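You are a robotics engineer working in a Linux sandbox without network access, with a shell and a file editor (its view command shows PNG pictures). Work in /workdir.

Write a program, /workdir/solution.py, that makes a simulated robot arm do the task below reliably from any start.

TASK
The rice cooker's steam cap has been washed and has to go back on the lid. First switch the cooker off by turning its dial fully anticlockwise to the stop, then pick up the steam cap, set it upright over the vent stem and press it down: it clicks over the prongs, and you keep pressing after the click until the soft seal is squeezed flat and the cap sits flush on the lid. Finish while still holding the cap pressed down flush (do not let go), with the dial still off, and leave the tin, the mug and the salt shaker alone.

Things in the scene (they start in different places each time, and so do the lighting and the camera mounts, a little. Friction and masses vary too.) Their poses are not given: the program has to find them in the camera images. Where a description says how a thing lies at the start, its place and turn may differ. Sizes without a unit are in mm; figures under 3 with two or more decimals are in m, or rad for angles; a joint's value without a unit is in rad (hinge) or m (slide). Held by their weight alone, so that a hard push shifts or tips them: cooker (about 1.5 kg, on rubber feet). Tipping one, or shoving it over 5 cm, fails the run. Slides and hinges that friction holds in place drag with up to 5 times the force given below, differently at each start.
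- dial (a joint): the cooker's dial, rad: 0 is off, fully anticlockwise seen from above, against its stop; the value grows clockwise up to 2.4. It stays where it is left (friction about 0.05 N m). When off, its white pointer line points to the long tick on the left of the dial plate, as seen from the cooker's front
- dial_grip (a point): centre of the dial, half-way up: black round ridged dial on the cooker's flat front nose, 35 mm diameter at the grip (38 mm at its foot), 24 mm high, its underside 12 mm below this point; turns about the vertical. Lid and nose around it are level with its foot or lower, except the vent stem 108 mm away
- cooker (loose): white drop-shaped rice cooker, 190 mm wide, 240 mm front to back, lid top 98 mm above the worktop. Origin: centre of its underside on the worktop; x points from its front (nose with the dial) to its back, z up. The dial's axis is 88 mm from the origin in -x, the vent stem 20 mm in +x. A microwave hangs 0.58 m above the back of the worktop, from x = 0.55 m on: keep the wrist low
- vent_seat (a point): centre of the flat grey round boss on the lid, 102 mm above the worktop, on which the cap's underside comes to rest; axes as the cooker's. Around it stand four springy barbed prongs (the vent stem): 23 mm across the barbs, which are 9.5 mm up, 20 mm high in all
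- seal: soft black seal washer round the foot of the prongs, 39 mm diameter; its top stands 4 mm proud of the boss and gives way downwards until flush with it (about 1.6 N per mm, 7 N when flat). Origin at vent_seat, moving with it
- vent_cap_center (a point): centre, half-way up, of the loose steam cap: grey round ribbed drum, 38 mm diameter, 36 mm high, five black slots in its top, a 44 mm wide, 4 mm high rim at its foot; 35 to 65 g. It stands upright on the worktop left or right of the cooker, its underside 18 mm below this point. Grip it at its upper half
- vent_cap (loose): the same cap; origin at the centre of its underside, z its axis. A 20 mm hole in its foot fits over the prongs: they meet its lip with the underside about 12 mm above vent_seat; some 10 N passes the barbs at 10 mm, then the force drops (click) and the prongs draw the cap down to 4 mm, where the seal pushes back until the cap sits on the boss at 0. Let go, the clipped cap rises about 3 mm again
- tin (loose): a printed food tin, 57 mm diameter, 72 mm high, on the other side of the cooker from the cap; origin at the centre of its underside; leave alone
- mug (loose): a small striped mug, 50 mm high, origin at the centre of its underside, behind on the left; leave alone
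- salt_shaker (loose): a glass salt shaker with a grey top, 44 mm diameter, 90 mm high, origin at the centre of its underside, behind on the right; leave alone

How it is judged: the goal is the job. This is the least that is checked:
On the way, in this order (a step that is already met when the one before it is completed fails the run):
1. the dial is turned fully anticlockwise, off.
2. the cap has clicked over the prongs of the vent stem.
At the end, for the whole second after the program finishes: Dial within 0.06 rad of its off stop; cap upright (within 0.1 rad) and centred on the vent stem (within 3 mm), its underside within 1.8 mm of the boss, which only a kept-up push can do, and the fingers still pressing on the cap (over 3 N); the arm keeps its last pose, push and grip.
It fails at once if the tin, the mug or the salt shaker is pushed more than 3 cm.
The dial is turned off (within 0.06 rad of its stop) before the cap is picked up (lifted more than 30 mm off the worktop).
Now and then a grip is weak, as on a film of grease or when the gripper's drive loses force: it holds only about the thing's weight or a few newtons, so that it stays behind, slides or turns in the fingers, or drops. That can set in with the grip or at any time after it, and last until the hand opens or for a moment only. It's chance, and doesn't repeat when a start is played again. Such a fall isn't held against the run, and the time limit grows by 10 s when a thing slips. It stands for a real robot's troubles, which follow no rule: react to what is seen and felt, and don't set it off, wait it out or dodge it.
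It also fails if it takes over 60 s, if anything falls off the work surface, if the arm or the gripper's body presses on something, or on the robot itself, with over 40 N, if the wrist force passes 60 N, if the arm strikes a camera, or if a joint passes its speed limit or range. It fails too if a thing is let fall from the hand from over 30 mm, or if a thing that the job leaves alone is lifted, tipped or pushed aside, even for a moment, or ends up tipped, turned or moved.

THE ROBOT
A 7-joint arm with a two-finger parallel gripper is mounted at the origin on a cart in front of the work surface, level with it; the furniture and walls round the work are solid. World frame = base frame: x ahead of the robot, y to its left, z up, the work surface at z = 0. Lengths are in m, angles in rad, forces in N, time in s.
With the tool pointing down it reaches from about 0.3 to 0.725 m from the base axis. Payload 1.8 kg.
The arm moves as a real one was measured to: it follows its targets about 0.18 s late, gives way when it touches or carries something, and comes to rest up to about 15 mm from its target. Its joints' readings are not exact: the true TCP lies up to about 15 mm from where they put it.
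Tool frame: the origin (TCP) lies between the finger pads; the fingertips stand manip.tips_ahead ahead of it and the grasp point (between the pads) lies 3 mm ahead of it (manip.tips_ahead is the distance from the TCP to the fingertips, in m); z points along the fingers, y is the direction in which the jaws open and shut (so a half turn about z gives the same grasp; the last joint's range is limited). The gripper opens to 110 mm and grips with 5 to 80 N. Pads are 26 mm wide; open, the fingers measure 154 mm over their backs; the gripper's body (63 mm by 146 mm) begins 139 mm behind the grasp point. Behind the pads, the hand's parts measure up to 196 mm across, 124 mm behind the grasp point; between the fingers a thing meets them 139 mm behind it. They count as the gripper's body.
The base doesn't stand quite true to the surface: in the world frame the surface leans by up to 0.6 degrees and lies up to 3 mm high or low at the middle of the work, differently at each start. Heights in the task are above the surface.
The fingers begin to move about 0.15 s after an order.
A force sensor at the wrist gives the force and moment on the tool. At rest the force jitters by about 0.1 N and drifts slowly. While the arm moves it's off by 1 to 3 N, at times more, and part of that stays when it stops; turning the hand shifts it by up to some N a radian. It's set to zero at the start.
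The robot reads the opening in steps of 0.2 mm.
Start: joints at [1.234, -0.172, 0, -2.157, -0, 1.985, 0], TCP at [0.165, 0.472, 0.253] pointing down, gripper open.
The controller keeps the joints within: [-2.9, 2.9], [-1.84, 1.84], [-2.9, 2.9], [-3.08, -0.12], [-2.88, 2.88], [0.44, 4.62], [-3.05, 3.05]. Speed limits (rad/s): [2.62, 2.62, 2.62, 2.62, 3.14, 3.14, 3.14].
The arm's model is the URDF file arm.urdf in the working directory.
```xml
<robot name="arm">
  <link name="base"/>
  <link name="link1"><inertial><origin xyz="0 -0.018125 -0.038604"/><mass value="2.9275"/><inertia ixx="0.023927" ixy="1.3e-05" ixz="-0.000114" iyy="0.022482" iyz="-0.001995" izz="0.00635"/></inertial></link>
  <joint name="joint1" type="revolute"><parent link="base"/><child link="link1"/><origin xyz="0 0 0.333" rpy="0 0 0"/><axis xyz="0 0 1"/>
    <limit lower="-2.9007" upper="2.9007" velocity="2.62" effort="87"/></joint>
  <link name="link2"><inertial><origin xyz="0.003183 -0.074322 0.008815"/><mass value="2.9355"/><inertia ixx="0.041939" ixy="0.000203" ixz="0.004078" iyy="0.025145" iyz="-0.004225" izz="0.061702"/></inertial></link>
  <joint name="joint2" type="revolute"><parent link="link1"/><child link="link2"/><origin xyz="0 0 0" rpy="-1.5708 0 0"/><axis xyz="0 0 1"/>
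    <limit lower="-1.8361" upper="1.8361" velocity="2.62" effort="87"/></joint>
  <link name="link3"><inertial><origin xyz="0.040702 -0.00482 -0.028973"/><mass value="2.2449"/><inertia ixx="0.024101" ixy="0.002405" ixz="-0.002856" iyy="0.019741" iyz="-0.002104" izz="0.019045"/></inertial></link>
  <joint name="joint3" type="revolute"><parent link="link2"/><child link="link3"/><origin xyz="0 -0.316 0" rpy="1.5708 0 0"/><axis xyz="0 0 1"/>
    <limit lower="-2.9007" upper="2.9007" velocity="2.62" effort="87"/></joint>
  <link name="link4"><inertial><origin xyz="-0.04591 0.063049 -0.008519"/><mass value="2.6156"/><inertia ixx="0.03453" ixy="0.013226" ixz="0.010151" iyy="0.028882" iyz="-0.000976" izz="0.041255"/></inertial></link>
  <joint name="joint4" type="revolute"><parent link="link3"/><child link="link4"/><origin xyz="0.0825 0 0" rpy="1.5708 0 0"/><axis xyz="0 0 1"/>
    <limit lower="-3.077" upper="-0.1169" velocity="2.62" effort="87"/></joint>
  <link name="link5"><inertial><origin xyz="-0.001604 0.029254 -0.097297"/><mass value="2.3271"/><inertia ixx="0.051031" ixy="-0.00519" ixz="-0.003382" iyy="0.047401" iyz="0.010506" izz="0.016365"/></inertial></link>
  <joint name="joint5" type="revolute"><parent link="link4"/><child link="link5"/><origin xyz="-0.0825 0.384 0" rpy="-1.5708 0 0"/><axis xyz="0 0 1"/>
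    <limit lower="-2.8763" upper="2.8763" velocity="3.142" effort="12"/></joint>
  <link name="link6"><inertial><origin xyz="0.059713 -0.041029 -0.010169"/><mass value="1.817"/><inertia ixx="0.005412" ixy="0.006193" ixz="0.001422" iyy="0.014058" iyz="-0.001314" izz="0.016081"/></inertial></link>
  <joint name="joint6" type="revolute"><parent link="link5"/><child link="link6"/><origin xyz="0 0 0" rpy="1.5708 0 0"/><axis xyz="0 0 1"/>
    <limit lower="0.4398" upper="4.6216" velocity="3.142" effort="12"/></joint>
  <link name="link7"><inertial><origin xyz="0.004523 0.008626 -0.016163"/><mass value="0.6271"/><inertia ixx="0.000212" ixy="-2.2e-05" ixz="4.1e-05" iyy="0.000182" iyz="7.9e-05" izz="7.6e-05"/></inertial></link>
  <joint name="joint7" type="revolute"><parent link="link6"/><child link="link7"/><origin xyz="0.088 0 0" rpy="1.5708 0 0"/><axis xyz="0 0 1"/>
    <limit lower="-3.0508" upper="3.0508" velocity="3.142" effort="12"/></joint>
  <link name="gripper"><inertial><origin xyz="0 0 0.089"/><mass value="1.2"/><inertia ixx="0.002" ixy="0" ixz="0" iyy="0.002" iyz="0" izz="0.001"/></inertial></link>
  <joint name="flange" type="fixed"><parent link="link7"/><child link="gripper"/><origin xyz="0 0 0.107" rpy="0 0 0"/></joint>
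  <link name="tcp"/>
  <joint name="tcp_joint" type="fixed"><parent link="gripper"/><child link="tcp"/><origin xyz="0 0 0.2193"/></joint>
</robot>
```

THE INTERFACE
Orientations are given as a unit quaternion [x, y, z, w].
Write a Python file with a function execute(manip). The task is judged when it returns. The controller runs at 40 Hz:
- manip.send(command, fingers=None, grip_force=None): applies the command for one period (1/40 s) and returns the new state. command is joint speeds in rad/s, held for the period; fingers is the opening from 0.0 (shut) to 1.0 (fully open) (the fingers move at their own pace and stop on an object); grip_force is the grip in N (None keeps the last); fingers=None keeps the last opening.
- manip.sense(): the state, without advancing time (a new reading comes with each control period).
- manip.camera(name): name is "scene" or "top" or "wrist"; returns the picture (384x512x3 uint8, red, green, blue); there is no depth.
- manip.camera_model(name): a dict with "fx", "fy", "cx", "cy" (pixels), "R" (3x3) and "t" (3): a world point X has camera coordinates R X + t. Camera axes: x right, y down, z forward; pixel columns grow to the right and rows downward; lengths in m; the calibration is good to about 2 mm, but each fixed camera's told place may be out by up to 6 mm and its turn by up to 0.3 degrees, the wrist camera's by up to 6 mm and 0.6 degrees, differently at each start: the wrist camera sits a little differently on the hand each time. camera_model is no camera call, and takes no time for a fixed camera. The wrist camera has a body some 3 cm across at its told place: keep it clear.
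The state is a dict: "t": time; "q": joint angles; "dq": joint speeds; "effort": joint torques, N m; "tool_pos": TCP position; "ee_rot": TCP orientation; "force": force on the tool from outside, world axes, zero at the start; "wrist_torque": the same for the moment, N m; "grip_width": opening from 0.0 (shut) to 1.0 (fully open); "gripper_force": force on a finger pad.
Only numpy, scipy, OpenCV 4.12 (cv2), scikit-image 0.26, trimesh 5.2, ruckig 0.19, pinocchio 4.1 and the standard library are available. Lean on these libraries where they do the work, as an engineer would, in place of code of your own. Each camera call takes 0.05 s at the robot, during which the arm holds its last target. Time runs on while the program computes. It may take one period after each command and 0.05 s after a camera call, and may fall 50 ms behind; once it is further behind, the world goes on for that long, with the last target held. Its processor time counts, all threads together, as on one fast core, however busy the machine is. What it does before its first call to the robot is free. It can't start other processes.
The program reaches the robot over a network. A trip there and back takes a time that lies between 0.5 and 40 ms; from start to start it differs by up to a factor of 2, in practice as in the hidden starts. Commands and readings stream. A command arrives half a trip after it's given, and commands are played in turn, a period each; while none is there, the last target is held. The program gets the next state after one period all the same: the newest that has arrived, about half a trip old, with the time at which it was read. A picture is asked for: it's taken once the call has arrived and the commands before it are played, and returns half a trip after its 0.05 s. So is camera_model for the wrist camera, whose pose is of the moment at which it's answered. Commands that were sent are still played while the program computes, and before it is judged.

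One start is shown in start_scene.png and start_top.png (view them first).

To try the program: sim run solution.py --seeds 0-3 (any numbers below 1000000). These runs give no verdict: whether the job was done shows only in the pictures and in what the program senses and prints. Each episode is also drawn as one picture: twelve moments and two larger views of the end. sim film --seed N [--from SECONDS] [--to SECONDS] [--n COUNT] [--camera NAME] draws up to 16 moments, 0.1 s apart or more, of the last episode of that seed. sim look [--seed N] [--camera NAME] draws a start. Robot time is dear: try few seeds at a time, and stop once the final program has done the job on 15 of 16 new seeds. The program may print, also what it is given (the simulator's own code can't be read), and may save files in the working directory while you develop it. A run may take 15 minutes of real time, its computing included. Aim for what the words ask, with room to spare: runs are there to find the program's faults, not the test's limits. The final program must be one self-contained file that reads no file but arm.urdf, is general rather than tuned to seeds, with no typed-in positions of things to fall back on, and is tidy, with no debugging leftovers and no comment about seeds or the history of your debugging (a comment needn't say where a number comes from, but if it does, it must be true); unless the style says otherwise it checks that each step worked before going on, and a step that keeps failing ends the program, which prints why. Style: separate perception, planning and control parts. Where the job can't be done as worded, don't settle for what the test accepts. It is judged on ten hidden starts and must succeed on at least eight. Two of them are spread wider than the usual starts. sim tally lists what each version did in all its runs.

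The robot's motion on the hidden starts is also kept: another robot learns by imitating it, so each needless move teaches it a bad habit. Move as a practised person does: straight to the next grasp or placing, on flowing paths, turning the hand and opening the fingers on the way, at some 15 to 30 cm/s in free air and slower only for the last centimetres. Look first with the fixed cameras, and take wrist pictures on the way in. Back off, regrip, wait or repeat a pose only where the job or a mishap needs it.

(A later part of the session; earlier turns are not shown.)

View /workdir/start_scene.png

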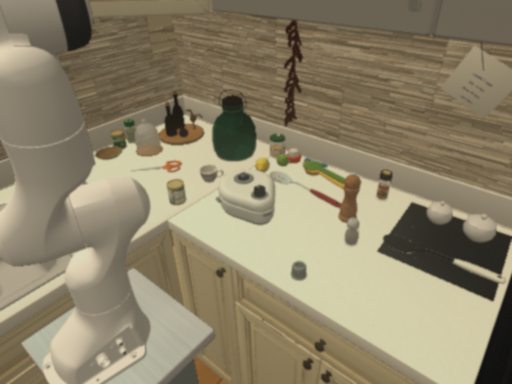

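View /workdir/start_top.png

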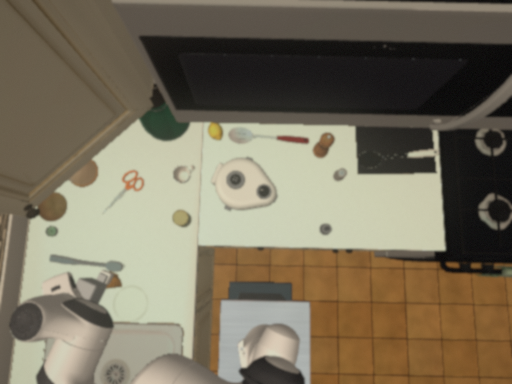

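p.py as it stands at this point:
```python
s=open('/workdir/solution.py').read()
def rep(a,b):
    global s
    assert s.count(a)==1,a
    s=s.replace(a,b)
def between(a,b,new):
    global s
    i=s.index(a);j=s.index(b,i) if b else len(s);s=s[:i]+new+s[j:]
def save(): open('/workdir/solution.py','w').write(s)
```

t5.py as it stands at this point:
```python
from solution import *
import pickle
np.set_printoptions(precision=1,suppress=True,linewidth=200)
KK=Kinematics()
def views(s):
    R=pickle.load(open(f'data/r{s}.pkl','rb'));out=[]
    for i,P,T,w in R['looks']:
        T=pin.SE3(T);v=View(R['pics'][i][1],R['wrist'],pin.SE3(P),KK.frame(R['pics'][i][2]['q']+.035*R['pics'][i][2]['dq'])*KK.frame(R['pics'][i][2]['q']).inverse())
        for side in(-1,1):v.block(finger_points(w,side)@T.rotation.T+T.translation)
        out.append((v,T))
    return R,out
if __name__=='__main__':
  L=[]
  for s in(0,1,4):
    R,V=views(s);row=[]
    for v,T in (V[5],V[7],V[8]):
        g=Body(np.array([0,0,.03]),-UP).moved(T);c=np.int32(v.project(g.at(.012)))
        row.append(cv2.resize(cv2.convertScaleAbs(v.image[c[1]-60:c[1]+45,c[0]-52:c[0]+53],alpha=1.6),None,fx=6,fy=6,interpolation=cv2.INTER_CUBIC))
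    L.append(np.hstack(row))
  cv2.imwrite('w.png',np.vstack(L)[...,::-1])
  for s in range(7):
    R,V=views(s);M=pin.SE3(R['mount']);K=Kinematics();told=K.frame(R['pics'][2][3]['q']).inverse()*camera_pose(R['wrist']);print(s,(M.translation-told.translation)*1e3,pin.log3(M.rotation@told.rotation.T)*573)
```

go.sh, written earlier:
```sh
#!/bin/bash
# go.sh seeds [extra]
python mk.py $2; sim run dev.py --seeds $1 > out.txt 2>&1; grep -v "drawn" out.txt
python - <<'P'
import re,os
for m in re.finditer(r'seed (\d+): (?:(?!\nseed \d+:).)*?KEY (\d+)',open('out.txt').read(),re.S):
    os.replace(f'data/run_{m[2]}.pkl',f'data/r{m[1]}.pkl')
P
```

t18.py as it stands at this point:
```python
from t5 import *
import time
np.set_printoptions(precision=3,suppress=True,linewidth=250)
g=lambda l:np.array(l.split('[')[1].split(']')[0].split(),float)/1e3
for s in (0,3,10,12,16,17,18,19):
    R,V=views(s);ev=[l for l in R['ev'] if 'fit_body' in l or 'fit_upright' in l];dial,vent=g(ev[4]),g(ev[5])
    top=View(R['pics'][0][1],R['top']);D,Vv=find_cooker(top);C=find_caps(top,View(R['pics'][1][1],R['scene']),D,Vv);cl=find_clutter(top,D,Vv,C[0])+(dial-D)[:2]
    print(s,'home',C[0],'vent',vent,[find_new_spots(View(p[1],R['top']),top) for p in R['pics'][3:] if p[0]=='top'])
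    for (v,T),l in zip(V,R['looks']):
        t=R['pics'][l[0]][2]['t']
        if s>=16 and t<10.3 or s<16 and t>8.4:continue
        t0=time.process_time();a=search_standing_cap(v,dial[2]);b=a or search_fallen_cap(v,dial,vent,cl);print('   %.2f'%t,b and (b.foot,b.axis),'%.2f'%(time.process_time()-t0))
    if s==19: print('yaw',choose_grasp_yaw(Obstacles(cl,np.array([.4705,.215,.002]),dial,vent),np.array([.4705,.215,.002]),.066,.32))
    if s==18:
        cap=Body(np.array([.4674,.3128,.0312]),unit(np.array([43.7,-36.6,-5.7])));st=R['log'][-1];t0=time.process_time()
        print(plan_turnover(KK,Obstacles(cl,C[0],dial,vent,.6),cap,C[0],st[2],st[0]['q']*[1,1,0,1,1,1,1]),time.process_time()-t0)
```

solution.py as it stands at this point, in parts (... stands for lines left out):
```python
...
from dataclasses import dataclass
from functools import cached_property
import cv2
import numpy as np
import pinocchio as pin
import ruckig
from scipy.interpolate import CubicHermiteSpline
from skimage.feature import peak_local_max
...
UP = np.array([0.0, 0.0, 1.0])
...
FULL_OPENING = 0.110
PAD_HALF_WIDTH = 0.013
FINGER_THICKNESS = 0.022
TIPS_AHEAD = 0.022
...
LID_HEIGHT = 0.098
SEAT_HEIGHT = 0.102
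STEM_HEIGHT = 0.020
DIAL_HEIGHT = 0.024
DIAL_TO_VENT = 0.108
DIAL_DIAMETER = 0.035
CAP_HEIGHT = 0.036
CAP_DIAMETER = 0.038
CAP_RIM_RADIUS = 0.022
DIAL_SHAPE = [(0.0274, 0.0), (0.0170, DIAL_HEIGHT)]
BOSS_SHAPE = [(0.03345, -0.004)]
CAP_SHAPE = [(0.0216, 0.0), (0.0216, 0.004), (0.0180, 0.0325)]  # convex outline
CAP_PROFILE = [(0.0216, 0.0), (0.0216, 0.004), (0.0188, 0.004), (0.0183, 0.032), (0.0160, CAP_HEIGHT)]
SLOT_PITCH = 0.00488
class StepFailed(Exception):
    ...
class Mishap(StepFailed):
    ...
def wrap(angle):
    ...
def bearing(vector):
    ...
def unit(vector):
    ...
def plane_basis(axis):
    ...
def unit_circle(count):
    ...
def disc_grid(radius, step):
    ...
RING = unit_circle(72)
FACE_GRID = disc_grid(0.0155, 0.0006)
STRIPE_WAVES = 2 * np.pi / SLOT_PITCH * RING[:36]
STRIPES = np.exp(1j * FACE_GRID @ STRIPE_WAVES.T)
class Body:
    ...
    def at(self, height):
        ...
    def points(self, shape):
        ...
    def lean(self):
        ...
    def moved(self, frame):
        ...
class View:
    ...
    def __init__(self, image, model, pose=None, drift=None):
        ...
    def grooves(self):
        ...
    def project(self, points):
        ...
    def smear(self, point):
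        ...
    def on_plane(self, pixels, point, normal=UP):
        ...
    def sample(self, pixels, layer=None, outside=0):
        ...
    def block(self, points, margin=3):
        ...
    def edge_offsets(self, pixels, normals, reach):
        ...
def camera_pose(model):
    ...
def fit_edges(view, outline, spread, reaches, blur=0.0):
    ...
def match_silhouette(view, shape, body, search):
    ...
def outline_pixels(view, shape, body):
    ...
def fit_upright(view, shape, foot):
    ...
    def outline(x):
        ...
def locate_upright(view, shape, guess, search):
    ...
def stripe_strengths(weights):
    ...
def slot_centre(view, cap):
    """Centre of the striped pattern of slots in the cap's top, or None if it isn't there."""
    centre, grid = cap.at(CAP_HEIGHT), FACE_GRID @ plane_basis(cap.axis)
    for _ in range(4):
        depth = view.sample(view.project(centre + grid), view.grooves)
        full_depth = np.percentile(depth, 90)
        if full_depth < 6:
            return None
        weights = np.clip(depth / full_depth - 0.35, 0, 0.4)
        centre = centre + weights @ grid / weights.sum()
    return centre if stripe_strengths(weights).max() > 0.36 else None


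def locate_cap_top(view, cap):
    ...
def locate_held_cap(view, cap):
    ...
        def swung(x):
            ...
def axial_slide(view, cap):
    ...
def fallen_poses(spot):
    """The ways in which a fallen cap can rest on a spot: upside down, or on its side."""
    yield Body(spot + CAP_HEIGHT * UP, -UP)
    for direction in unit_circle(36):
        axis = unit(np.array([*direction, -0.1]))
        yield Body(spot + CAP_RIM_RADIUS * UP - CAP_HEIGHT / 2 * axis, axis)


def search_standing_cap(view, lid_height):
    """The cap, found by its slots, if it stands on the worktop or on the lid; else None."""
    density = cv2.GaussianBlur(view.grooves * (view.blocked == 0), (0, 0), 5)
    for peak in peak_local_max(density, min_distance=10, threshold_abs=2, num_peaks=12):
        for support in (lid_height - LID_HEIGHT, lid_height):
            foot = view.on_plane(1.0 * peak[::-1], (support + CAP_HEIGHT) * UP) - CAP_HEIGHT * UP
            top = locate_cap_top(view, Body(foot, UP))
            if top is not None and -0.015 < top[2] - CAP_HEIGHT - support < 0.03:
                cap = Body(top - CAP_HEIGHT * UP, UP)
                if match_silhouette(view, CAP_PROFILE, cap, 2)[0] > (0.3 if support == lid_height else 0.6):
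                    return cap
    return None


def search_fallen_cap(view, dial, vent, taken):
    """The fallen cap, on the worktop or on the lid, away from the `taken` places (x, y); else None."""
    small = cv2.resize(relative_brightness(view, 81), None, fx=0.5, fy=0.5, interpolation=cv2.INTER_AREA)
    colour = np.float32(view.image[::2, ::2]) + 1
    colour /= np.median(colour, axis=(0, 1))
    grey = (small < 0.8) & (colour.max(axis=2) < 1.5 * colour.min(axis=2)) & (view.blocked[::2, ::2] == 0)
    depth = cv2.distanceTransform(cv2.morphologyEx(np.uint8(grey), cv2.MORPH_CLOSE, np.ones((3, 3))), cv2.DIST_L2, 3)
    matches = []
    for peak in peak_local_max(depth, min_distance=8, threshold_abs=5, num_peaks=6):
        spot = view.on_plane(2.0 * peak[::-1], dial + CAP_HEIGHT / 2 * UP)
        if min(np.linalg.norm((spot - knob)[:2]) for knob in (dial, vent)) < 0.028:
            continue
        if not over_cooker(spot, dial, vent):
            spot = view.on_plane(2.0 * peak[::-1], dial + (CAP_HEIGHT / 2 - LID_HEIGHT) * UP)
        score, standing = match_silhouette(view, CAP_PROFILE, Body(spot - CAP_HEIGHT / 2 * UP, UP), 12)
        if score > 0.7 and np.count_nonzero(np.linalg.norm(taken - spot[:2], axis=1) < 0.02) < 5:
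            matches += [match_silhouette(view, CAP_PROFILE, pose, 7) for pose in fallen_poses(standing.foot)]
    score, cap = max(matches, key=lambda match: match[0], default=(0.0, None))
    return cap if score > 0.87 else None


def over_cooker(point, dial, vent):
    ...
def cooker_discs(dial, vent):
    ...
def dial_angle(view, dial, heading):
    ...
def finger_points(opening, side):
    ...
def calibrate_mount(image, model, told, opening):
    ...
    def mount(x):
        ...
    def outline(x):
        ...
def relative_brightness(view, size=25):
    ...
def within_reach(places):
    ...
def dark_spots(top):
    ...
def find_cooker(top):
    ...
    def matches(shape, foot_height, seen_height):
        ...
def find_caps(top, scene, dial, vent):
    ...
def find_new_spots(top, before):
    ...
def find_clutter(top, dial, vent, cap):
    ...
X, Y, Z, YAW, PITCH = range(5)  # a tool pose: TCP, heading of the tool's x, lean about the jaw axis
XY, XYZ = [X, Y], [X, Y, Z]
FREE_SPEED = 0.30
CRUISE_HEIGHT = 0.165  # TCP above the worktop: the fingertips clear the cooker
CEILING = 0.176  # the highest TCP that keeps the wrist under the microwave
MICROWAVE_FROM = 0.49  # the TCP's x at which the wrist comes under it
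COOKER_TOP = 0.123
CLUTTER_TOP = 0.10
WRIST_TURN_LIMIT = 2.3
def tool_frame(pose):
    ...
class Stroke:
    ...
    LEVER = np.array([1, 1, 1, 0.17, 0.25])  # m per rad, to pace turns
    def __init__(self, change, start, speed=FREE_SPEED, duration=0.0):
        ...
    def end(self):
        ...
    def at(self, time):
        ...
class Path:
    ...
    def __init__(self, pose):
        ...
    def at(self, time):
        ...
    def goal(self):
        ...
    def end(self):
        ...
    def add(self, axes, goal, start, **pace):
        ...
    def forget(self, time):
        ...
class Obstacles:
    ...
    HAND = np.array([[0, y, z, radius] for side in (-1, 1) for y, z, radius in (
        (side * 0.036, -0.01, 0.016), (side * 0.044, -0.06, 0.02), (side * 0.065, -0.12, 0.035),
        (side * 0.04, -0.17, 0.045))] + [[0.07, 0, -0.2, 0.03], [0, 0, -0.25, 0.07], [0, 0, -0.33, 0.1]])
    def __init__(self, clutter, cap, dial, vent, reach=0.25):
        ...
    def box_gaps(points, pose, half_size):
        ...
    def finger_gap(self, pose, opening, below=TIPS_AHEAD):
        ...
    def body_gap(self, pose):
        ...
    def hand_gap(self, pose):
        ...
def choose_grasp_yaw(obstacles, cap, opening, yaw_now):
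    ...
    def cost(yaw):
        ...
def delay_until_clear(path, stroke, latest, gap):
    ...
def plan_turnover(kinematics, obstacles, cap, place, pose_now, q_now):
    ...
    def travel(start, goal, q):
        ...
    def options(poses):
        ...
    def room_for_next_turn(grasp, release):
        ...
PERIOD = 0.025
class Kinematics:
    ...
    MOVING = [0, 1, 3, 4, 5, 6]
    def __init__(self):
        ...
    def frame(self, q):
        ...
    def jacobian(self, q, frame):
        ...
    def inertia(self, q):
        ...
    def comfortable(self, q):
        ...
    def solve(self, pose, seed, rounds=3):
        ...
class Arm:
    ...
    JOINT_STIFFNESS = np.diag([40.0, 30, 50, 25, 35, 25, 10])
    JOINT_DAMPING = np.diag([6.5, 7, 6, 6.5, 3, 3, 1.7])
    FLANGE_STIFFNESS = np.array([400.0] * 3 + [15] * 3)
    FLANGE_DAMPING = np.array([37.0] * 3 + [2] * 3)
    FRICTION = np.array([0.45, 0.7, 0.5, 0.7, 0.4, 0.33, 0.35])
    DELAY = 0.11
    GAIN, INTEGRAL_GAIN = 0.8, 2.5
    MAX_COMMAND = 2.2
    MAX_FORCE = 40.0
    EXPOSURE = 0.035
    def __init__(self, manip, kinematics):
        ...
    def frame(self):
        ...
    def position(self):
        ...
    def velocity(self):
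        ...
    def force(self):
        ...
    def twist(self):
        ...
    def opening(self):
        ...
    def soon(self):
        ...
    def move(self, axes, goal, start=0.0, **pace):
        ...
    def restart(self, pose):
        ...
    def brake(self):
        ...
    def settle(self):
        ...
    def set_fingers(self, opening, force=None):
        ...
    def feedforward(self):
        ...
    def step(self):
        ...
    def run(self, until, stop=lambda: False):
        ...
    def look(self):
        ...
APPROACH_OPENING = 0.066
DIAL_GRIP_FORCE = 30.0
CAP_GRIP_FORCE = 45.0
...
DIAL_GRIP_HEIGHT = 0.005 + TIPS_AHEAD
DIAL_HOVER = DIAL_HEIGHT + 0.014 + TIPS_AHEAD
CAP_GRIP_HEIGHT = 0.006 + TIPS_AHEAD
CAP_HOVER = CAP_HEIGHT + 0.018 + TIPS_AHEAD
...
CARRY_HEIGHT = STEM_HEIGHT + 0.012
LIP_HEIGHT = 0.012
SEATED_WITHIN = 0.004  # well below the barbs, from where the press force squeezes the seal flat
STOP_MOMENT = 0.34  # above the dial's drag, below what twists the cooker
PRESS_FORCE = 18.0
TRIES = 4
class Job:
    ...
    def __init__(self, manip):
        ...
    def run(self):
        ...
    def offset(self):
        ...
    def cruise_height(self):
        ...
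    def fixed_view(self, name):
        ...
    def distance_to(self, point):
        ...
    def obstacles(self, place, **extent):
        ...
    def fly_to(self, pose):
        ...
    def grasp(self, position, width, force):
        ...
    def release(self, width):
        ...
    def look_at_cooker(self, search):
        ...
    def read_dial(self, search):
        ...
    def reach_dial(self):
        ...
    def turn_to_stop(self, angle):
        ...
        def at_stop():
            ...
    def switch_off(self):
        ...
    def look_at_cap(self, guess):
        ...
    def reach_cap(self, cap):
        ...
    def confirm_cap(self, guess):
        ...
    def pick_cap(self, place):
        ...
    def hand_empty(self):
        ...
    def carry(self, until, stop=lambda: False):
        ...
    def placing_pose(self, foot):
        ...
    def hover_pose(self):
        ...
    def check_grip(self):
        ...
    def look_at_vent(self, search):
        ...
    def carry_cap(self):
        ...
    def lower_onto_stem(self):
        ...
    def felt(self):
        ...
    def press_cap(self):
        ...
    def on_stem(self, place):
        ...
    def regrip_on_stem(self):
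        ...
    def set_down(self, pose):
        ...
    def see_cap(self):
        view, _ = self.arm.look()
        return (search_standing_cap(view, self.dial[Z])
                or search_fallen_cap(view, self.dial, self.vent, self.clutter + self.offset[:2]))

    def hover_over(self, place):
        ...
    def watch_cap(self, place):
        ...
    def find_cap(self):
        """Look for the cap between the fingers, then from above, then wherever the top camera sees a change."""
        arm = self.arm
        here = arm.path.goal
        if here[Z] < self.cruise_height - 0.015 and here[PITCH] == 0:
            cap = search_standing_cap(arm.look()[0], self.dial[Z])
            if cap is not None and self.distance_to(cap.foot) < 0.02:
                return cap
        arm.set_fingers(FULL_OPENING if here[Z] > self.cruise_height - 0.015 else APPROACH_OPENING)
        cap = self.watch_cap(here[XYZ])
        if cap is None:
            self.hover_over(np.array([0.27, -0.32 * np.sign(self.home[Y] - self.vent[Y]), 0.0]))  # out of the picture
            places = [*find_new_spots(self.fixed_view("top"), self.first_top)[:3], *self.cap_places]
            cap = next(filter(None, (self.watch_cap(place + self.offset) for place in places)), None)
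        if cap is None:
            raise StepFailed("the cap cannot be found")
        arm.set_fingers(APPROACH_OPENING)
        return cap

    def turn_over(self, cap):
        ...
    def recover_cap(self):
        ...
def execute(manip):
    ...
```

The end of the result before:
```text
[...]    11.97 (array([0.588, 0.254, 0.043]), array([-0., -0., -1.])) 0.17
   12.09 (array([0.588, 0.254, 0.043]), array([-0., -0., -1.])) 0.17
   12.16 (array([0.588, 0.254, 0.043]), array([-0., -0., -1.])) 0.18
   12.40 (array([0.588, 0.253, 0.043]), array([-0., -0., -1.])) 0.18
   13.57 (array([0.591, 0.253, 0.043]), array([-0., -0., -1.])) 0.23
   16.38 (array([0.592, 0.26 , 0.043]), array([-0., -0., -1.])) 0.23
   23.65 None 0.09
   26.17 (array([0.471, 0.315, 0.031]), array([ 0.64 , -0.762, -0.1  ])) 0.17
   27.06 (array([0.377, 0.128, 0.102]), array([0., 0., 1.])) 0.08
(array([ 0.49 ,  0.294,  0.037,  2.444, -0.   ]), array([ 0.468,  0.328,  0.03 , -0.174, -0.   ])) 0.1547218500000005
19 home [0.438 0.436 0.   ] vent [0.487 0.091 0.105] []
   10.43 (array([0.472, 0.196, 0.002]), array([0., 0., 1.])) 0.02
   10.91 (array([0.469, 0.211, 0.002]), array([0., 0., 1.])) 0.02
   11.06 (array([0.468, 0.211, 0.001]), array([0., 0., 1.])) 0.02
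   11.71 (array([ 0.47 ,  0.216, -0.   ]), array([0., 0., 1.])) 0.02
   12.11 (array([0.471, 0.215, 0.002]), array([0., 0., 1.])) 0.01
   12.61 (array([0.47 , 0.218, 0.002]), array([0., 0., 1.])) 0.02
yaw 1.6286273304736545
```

```bash
cd /workdir; python - <<'E'
from p import *
rep('''    return centre if stripe_strengths(weights).max() > 0.36 else None''','''    fills_face = np.linalg.eigvalsh(np.cov(FACE_GRID.T, aweights=weights))[0] > 0.0045 ** 2
    return centre if fills_face and stripe_strengths(weights).max() > 0.36 else None''')
between('def search_standing_cap','def search_fallen_cap','''def search_standing_cap(view, dial, vent):
    """The cap, found by its slots, if it stands on the worktop or on the lid; else None."""
    density = cv2.GaussianBlur(view.grooves * (view.blocked == 0), (0, 0), 5)
    for peak in peak_local_max(density, min_distance=10, threshold_abs=2, num_peaks=12):
        for on_lid in (False, True):
            level = dial[2] + CAP_HEIGHT - (0.0 if on_lid else LID_HEIGHT)
            top = locate_cap_top(view, Body(view.on_plane(1.0 * peak[::-1], level * UP) - CAP_HEIGHT * UP, UP))
            if top is None or not -0.015 < top[2] - level < 0.03:
                continue
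            cap = Body(top - CAP_HEIGHT * UP, UP)
            if over_cooker(top, dial, vent) if on_lid else match_silhouette(view, CAP_PROFILE, cap, 2)[0] > 0.6:
                return cap
    return None


''')
rep('search_standing_cap(view, self.dial[Z])','search_standing_cap(view, self.dial, self.vent)')
rep('search_standing_cap(arm.look()[0], self.dial[Z])','search_standing_cap(arm.look()[0], self.dial, self.vent)')
rep('''TRIES = 4
''','''TRIES = 4
''')
save()
E
sed -i 's/search_standing_cap(v,dial\[2\])/search_standing_cap(v,dial,vent)/' t18.py; OMP_NUM_THREADS=1 python t18.py | sed -n '1,6p;25,60p' | cut -c1-110; ./go.sh 16,18,19,20,21 x_drop.py
```

```text
0 home [ 0.584 -0.169  0.   ] vent [0.53  0.037 0.106] []
   2.21 None 0.10
   2.74 (array([ 0.591, -0.171,  0.043]), array([-0., -0., -1.])) 0.15
   5.40 (array([ 0.59 , -0.168,  0.043]), array([-0., -0., -1.])) 0.16
   6.75 (array([ 0.59 , -0.175,  0.043]), array([-0., -0., -1.])) 0.15
   7.12 (array([ 0.59 , -0.177,  0.043]), array([-0., -0., -1.])) 0.14
16 home [ 0.482 -0.32   0.   ] vent [ 0.506 -0.083  0.107] [array([[ 0.508, -0.136,  0.   ]])]
   10.47 (array([ 0.429, -0.119,  0.117]), array([0., 0., 1.])) 0.04
   10.62 (array([ 0.538, -0.027,  0.122]), array([0., 0., 1.])) 0.03
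   12.39 None 0.09
   16.09 None 0.09
17 home [0.469 0.307 0.   ] vent [ 0.527 -0.028  0.105] [array([[0.416, 0.1  , 0.   ]])]
   11.12 None 0.09
   11.29 None 0.08
   14.55 (array([0.443, 0.08 , 0.028]), array([-0.762,  0.64 , -0.1  ])) 0.22
   15.16 (array([0.443, 0.079, 0.028]), array([-0.762,  0.64 , -0.1  ])) 0.17
   17.68 (array([0.445, 0.089, 0.028]), array([-0.862,  0.498, -0.1  ])) 0.18
   24.77 None 0.19
   27.38 (array([0.481, 0.287, 0.012]), array([0., 0., 1.])) 0.02
   28.30 None 0.17
   29.73 (array([0.478, 0.29 , 0.019]), array([0., 0., 1.])) 0.02
   30.84 None 0.09
   31.31 (array([0.545, 0.039, 0.121]), array([0., 0., 1.])) 0.05
   33.52 (array([ 0.53 , -0.029,  0.107]), array([0., 0., 1.])) 0.02
18 home [0.468 0.328 0.   ] vent [0.535 0.11  0.107] []
   10.75 None 0.10
   10.92 None 0.17
   11.56 (array([0.586, 0.254, 0.043]), array([-0., -0., -1.])) 0.15
   11.97 (array([0.588, 0.254, 0.043]), array([-0., -0., -1.])) 0.15
   12.09 (array([0.588, 0.254, 0.043]), array([-0., -0., -1.])) 0.15
   12.16 (array([0.588, 0.254, 0.043]), array([-0., -0., -1.])) 0.15
   12.40 (array([0.588, 0.253, 0.043]), array([-0., -0., -1.])) 0.15
   13.57 (array([0.591, 0.253, 0.043]), array([-0., -0., -1.])) 0.20
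   16.38 (array([0.592, 0.26 , 0.043]), array([-0., -0., -1.])) 0.22
   23.65 None 0.12
   26.17 (array([0.471, 0.315, 0.031]), array([ 0.64 , -0.762, -0.1  ])) 0.21
   27.06 (array([0.467, 0.313, 0.031]), array([ 0.762, -0.64 , -0.1  ])) 0.20
(array([ 0.49 ,  0.294,  0.037,  2.444, -0.   ]), array([ 0.468,  0.328,  0.03 , -0.174, -0.   ])) 0.151639910
19 home [0.438 0.436 0.   ] vent [0.487 0.091 0.105] []
   10.43 (array([0.472, 0.196, 0.002]), array([0., 0., 1.])) 0.02
   10.91 (array([0.469, 0.211, 0.002]), array([0., 0., 1.])) 0.02
   11.06 (array([0.468, 0.211, 0.001]), array([0., 0., 1.])) 0.02
seed 16: ran (25.72 s, 0.05 s of it while the program computed)
  peaks (forces smoothed over 0.04 s; joint_speed as a share of its limit): {'wrist_N': 11.35, 'joint_speed': 0.41}
  printed:
    Recovering: the cap is no longer upright between the fingers.
    Recovering: the cap is no longer upright between the fingers.
    Recovering: the cap is no longer upright between the fingers.
    Recovering: the cap is no longer upright between the fingers.
    STOPPED the cap is no longer upright between the fingers
    KEY 45254 t 24.2 force [0.1 0.9 1.3]
seed 18: stopped at 60.00 s: out of time (60.0 s, 4.17 s of it while the program computed)
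  peaks (forces smoothed over 0.04 s; joint_speed as a share of its limit): {'wrist_N': 10.06, 'joint_speed': 0.69}
  printed:
    Recovering: the cap is not standing where it was expected.
    Recovering: the cap is not standing where it was expected.
    Recovering: the cap is not standing where it was expected.
seed 19: ran (27.95 s)
  peaks (forces smoothed over 0.04 s; joint_speed as a share of its limit): {'wrist_N': 12.85, 'joint_speed': 0.32}
  printed:
    Recovering: the cap is no longer upright between the fingers.
    Recovering: the cap is no longer upright between the fingers.
    Recovering: the cap is no longer upright between the fingers.
    Recovering: the cap is no longer upright between the fingers.
    STOPPED the cap is no longer upright between the fingers
    KEY 53393 t 26.4 force [-0.  -0.6  1.3]
seed 20: ran (21.27 s, 0.06 s of it while the program computed)
  peaks (forces smoothed over 0.04 s; joint_speed as a share of its limit): {'wrist_N': 12.43, 'joint_speed': 0.5}
  printed:
    Recovering: the cap is no longer upright between the fingers.
    Recovering: the cap is not standing where it was expected.
    Recovering: the cap is no longer upright between the fingers.
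    Recovering: the cap is not standing where it was expected.
    STOPPED the cap is not standing where it was expected
    KEY 30197 t 19.8 force [ 0.7 -0.  -0.1]
seed 21: ran (46.07 s, 0.92 s of it while the program computed)
  peaks (forces smoothed over 0.04 s; joint_speed as a share of its limit): {'wrist_N': 10.29, 'joint_speed': 0.7}
  printed:
    Recovering: the cap is no longer upright between the fingers.
    DROP at 0.75 [524.4 228.1 164. ]
    Recovering: the cap has slipped out of the fingers.
    Recovering: the cap is not standing where it was expected.
    Recovering: the cap is not standing where it was expected.
    STOPPED the cap is not standing where it was expected
    KEY 21388 t 44.5 force [ 0.3 -0.2  0.5]
5 run
```

```bash
cd /workdir; cat > t19.py <<'E'
from t5 import *
import solution as S
np.set_printoptions(precision=2,suppress=True,linewidth=250)
rows=[]
def stats(view,cap):
    centre, grid = cap.at(CAP_HEIGHT), FACE_GRID @ plane_basis(cap.axis)
    for _ in range(4):
        depth = view.sample(view.project(centre + grid), view.grooves);f=np.percentile(depth,90)
        if f<6:return None
        w=np.clip(depth/f-.35,0,.4);centre=centre+w@grid/w.sum()
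    st=stripe_strengths(w);k=STRIPE_WAVES[st.argmax()];half=abs(w@np.exp(.5j*FACE_GRID@k))/w.sum()
    across=FACE_GRID@k/np.linalg.norm(k);sa=np.sqrt(np.cov(across,aweights=w))
    return centre,np.r_[st.max(),np.sqrt(np.linalg.eigvalsh(np.cov(FACE_GRID.T,aweights=w)))*1e3,sa*1e3,half,np.percentile(st,50),f]
g=lambda l:np.array(l.split('[')[1].split(']')[0].split(),float)/1e3
pos=[];neg=[]
for s in list(range(15))+[17]:
    R,V=views(s);ev=[l for l in R['ev'] if 'fit_body' in l or 'fit_upright' in l];dial=g(ev[4]);cap=g(ev[7])
    for n,(v,T) in enumerate(V[:9]):
        density = cv2.GaussianBlur(v.grooves * (v.blocked == 0), (0, 0), 5)
        truth=Body(cap,UP) if n<5 else Body(np.array([0,0,.029]),-UP).moved(T)
        if n>=4 and s<14:
            r=stats(v,truth);pos.append(r[1])
        for peak in peak_local_max(density, min_distance=10, threshold_abs=2, num_peaks=12):
            if np.linalg.norm(v.project(truth.at(.036))-peak[::-1])<45:continue
            for lv in (dial[2]+.036,dial[2]-.062):
                r=stats(v,Body(v.on_plane(1.*peak[::-1],lv*UP)-.036*UP,UP))
                if r and r[1][0]>.3:neg.append(r[1])
pos=np.array(pos);neg=np.array(neg);print(pos.min(0),pos.max(0),len(neg));print(neg[np.argsort(-neg[:,0])][:40])
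for name,m in(('half',neg[:,4]<.25),('across',(neg[:,3]>5)&(neg[:,3]<8.5)&(neg[:,1]>3.5)),('both',(neg[:,4]<.25)&(neg[:,3]>5)&(neg[:,1]>3.5))):print(name,(m&(neg[:,0]>.36)).sum())
E
OMP_NUM_THREADS=1 python t19.py
```

```text
[ 0.49  4.38  6.21  6.21  0.01  0.04 43.74] [ 0.73  6.24  7.32  7.29  0.07  0.06 82.69] 939
[[ 0.62  5.12  8.25  5.13  0.88  0.04 11.29]
 [ 0.61  4.89  8.3   4.89  0.89  0.03 12.43]
 [ 0.6   5.02  8.3   5.02  0.88  0.04 11.23]
 [ 0.6   5.    8.32  5.03  0.88  0.04 13.19]
 [ 0.59  5.05  8.36  5.05  0.88  0.03 13.03]
 [ 0.57  6.73  7.16  7.    0.18  0.04 45.79]
 [ 0.57  6.87  8.38  8.12  0.1   0.03 44.12]
 [ 0.56  6.29  7.47  6.42  0.09  0.04 45.01]
 [ 0.55  1.2   8.92  1.2   0.87  0.04  9.7 ]
 [ 0.55  3.46  8.29  3.51  0.18  0.03 11.28]
 [ 0.55  5.39  8.11  5.39  0.86  0.03 14.09]
 [ 0.54  2.55  9.03  2.59  0.77  0.04  6.72]
 [ 0.54  1.59  8.85  1.59  0.86  0.04  6.43]
 [ 0.54  6.73  8.56  8.08  0.16  0.03 36.44]
 [ 0.53  1.32  8.9   1.32  0.85  0.05  7.01]
 [ 0.53  5.26  8.29  5.26  0.86  0.04 14.9 ]
 [ 0.53  0.92  8.94  0.92  0.86  0.05  8.05]
 [ 0.51  1.34  8.82  1.37  0.84  0.04  6.89]
 [ 0.51  7.13  7.85  7.14  0.24  0.03 14.85]
 [ 0.51  3.75  8.6   3.75  0.82  0.06  7.39]
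 [ 0.51  0.93  8.84  0.99  0.85  0.04  6.92]
 [ 0.51  7.1   7.82  7.22  0.22  0.03 18.27]
 [ 0.5   1.11  8.87  1.13  0.86  0.04 13.75]
 [ 0.5   0.83  8.89  0.9   0.85  0.04  9.81]
 [ 0.5   0.93  8.88  0.94  0.84  0.05 13.66]
 [ 0.5   1.43  8.75  1.49  0.85  0.04 10.  ]
 [ 0.5   5.22  8.06  5.23  0.23  0.04  9.4 ]
 [ 0.49  0.84  8.78  0.87  0.85  0.04 20.04]
 [ 0.49  0.81  8.83  0.88  0.85  0.04 12.21]
 [ 0.49  0.81  8.81  0.88  0.85  0.04 12.81]
 [ 0.49  5.15  8.28  5.15  0.84  0.03 15.22]
 [ 0.49  3.26  8.58  3.45  0.76  0.05 12.8 ]
 [ 0.49  0.89  8.88  0.97  0.84  0.04  7.28]
 [ 0.49  5.32  8.31  5.33  0.84  0.03 16.1 ]
 [ 0.49  1.3   8.94  1.35  0.84  0.04 12.17]
 [ 0.49  1.08  8.76  1.12  0.85  0.04 18.21]
 [ 0.49  6.2   8.33  6.54  0.52  0.04 14.99]
 [ 0.48  0.85  8.86  0.92  0.85  0.04 11.66]
 [ 0.48  2.09  8.54  2.19  0.82  0.05  7.8 ]
 [ 0.48  4.56  8.29  4.84  0.55  0.07 10.32]]
half 29
across 141
both 19
```

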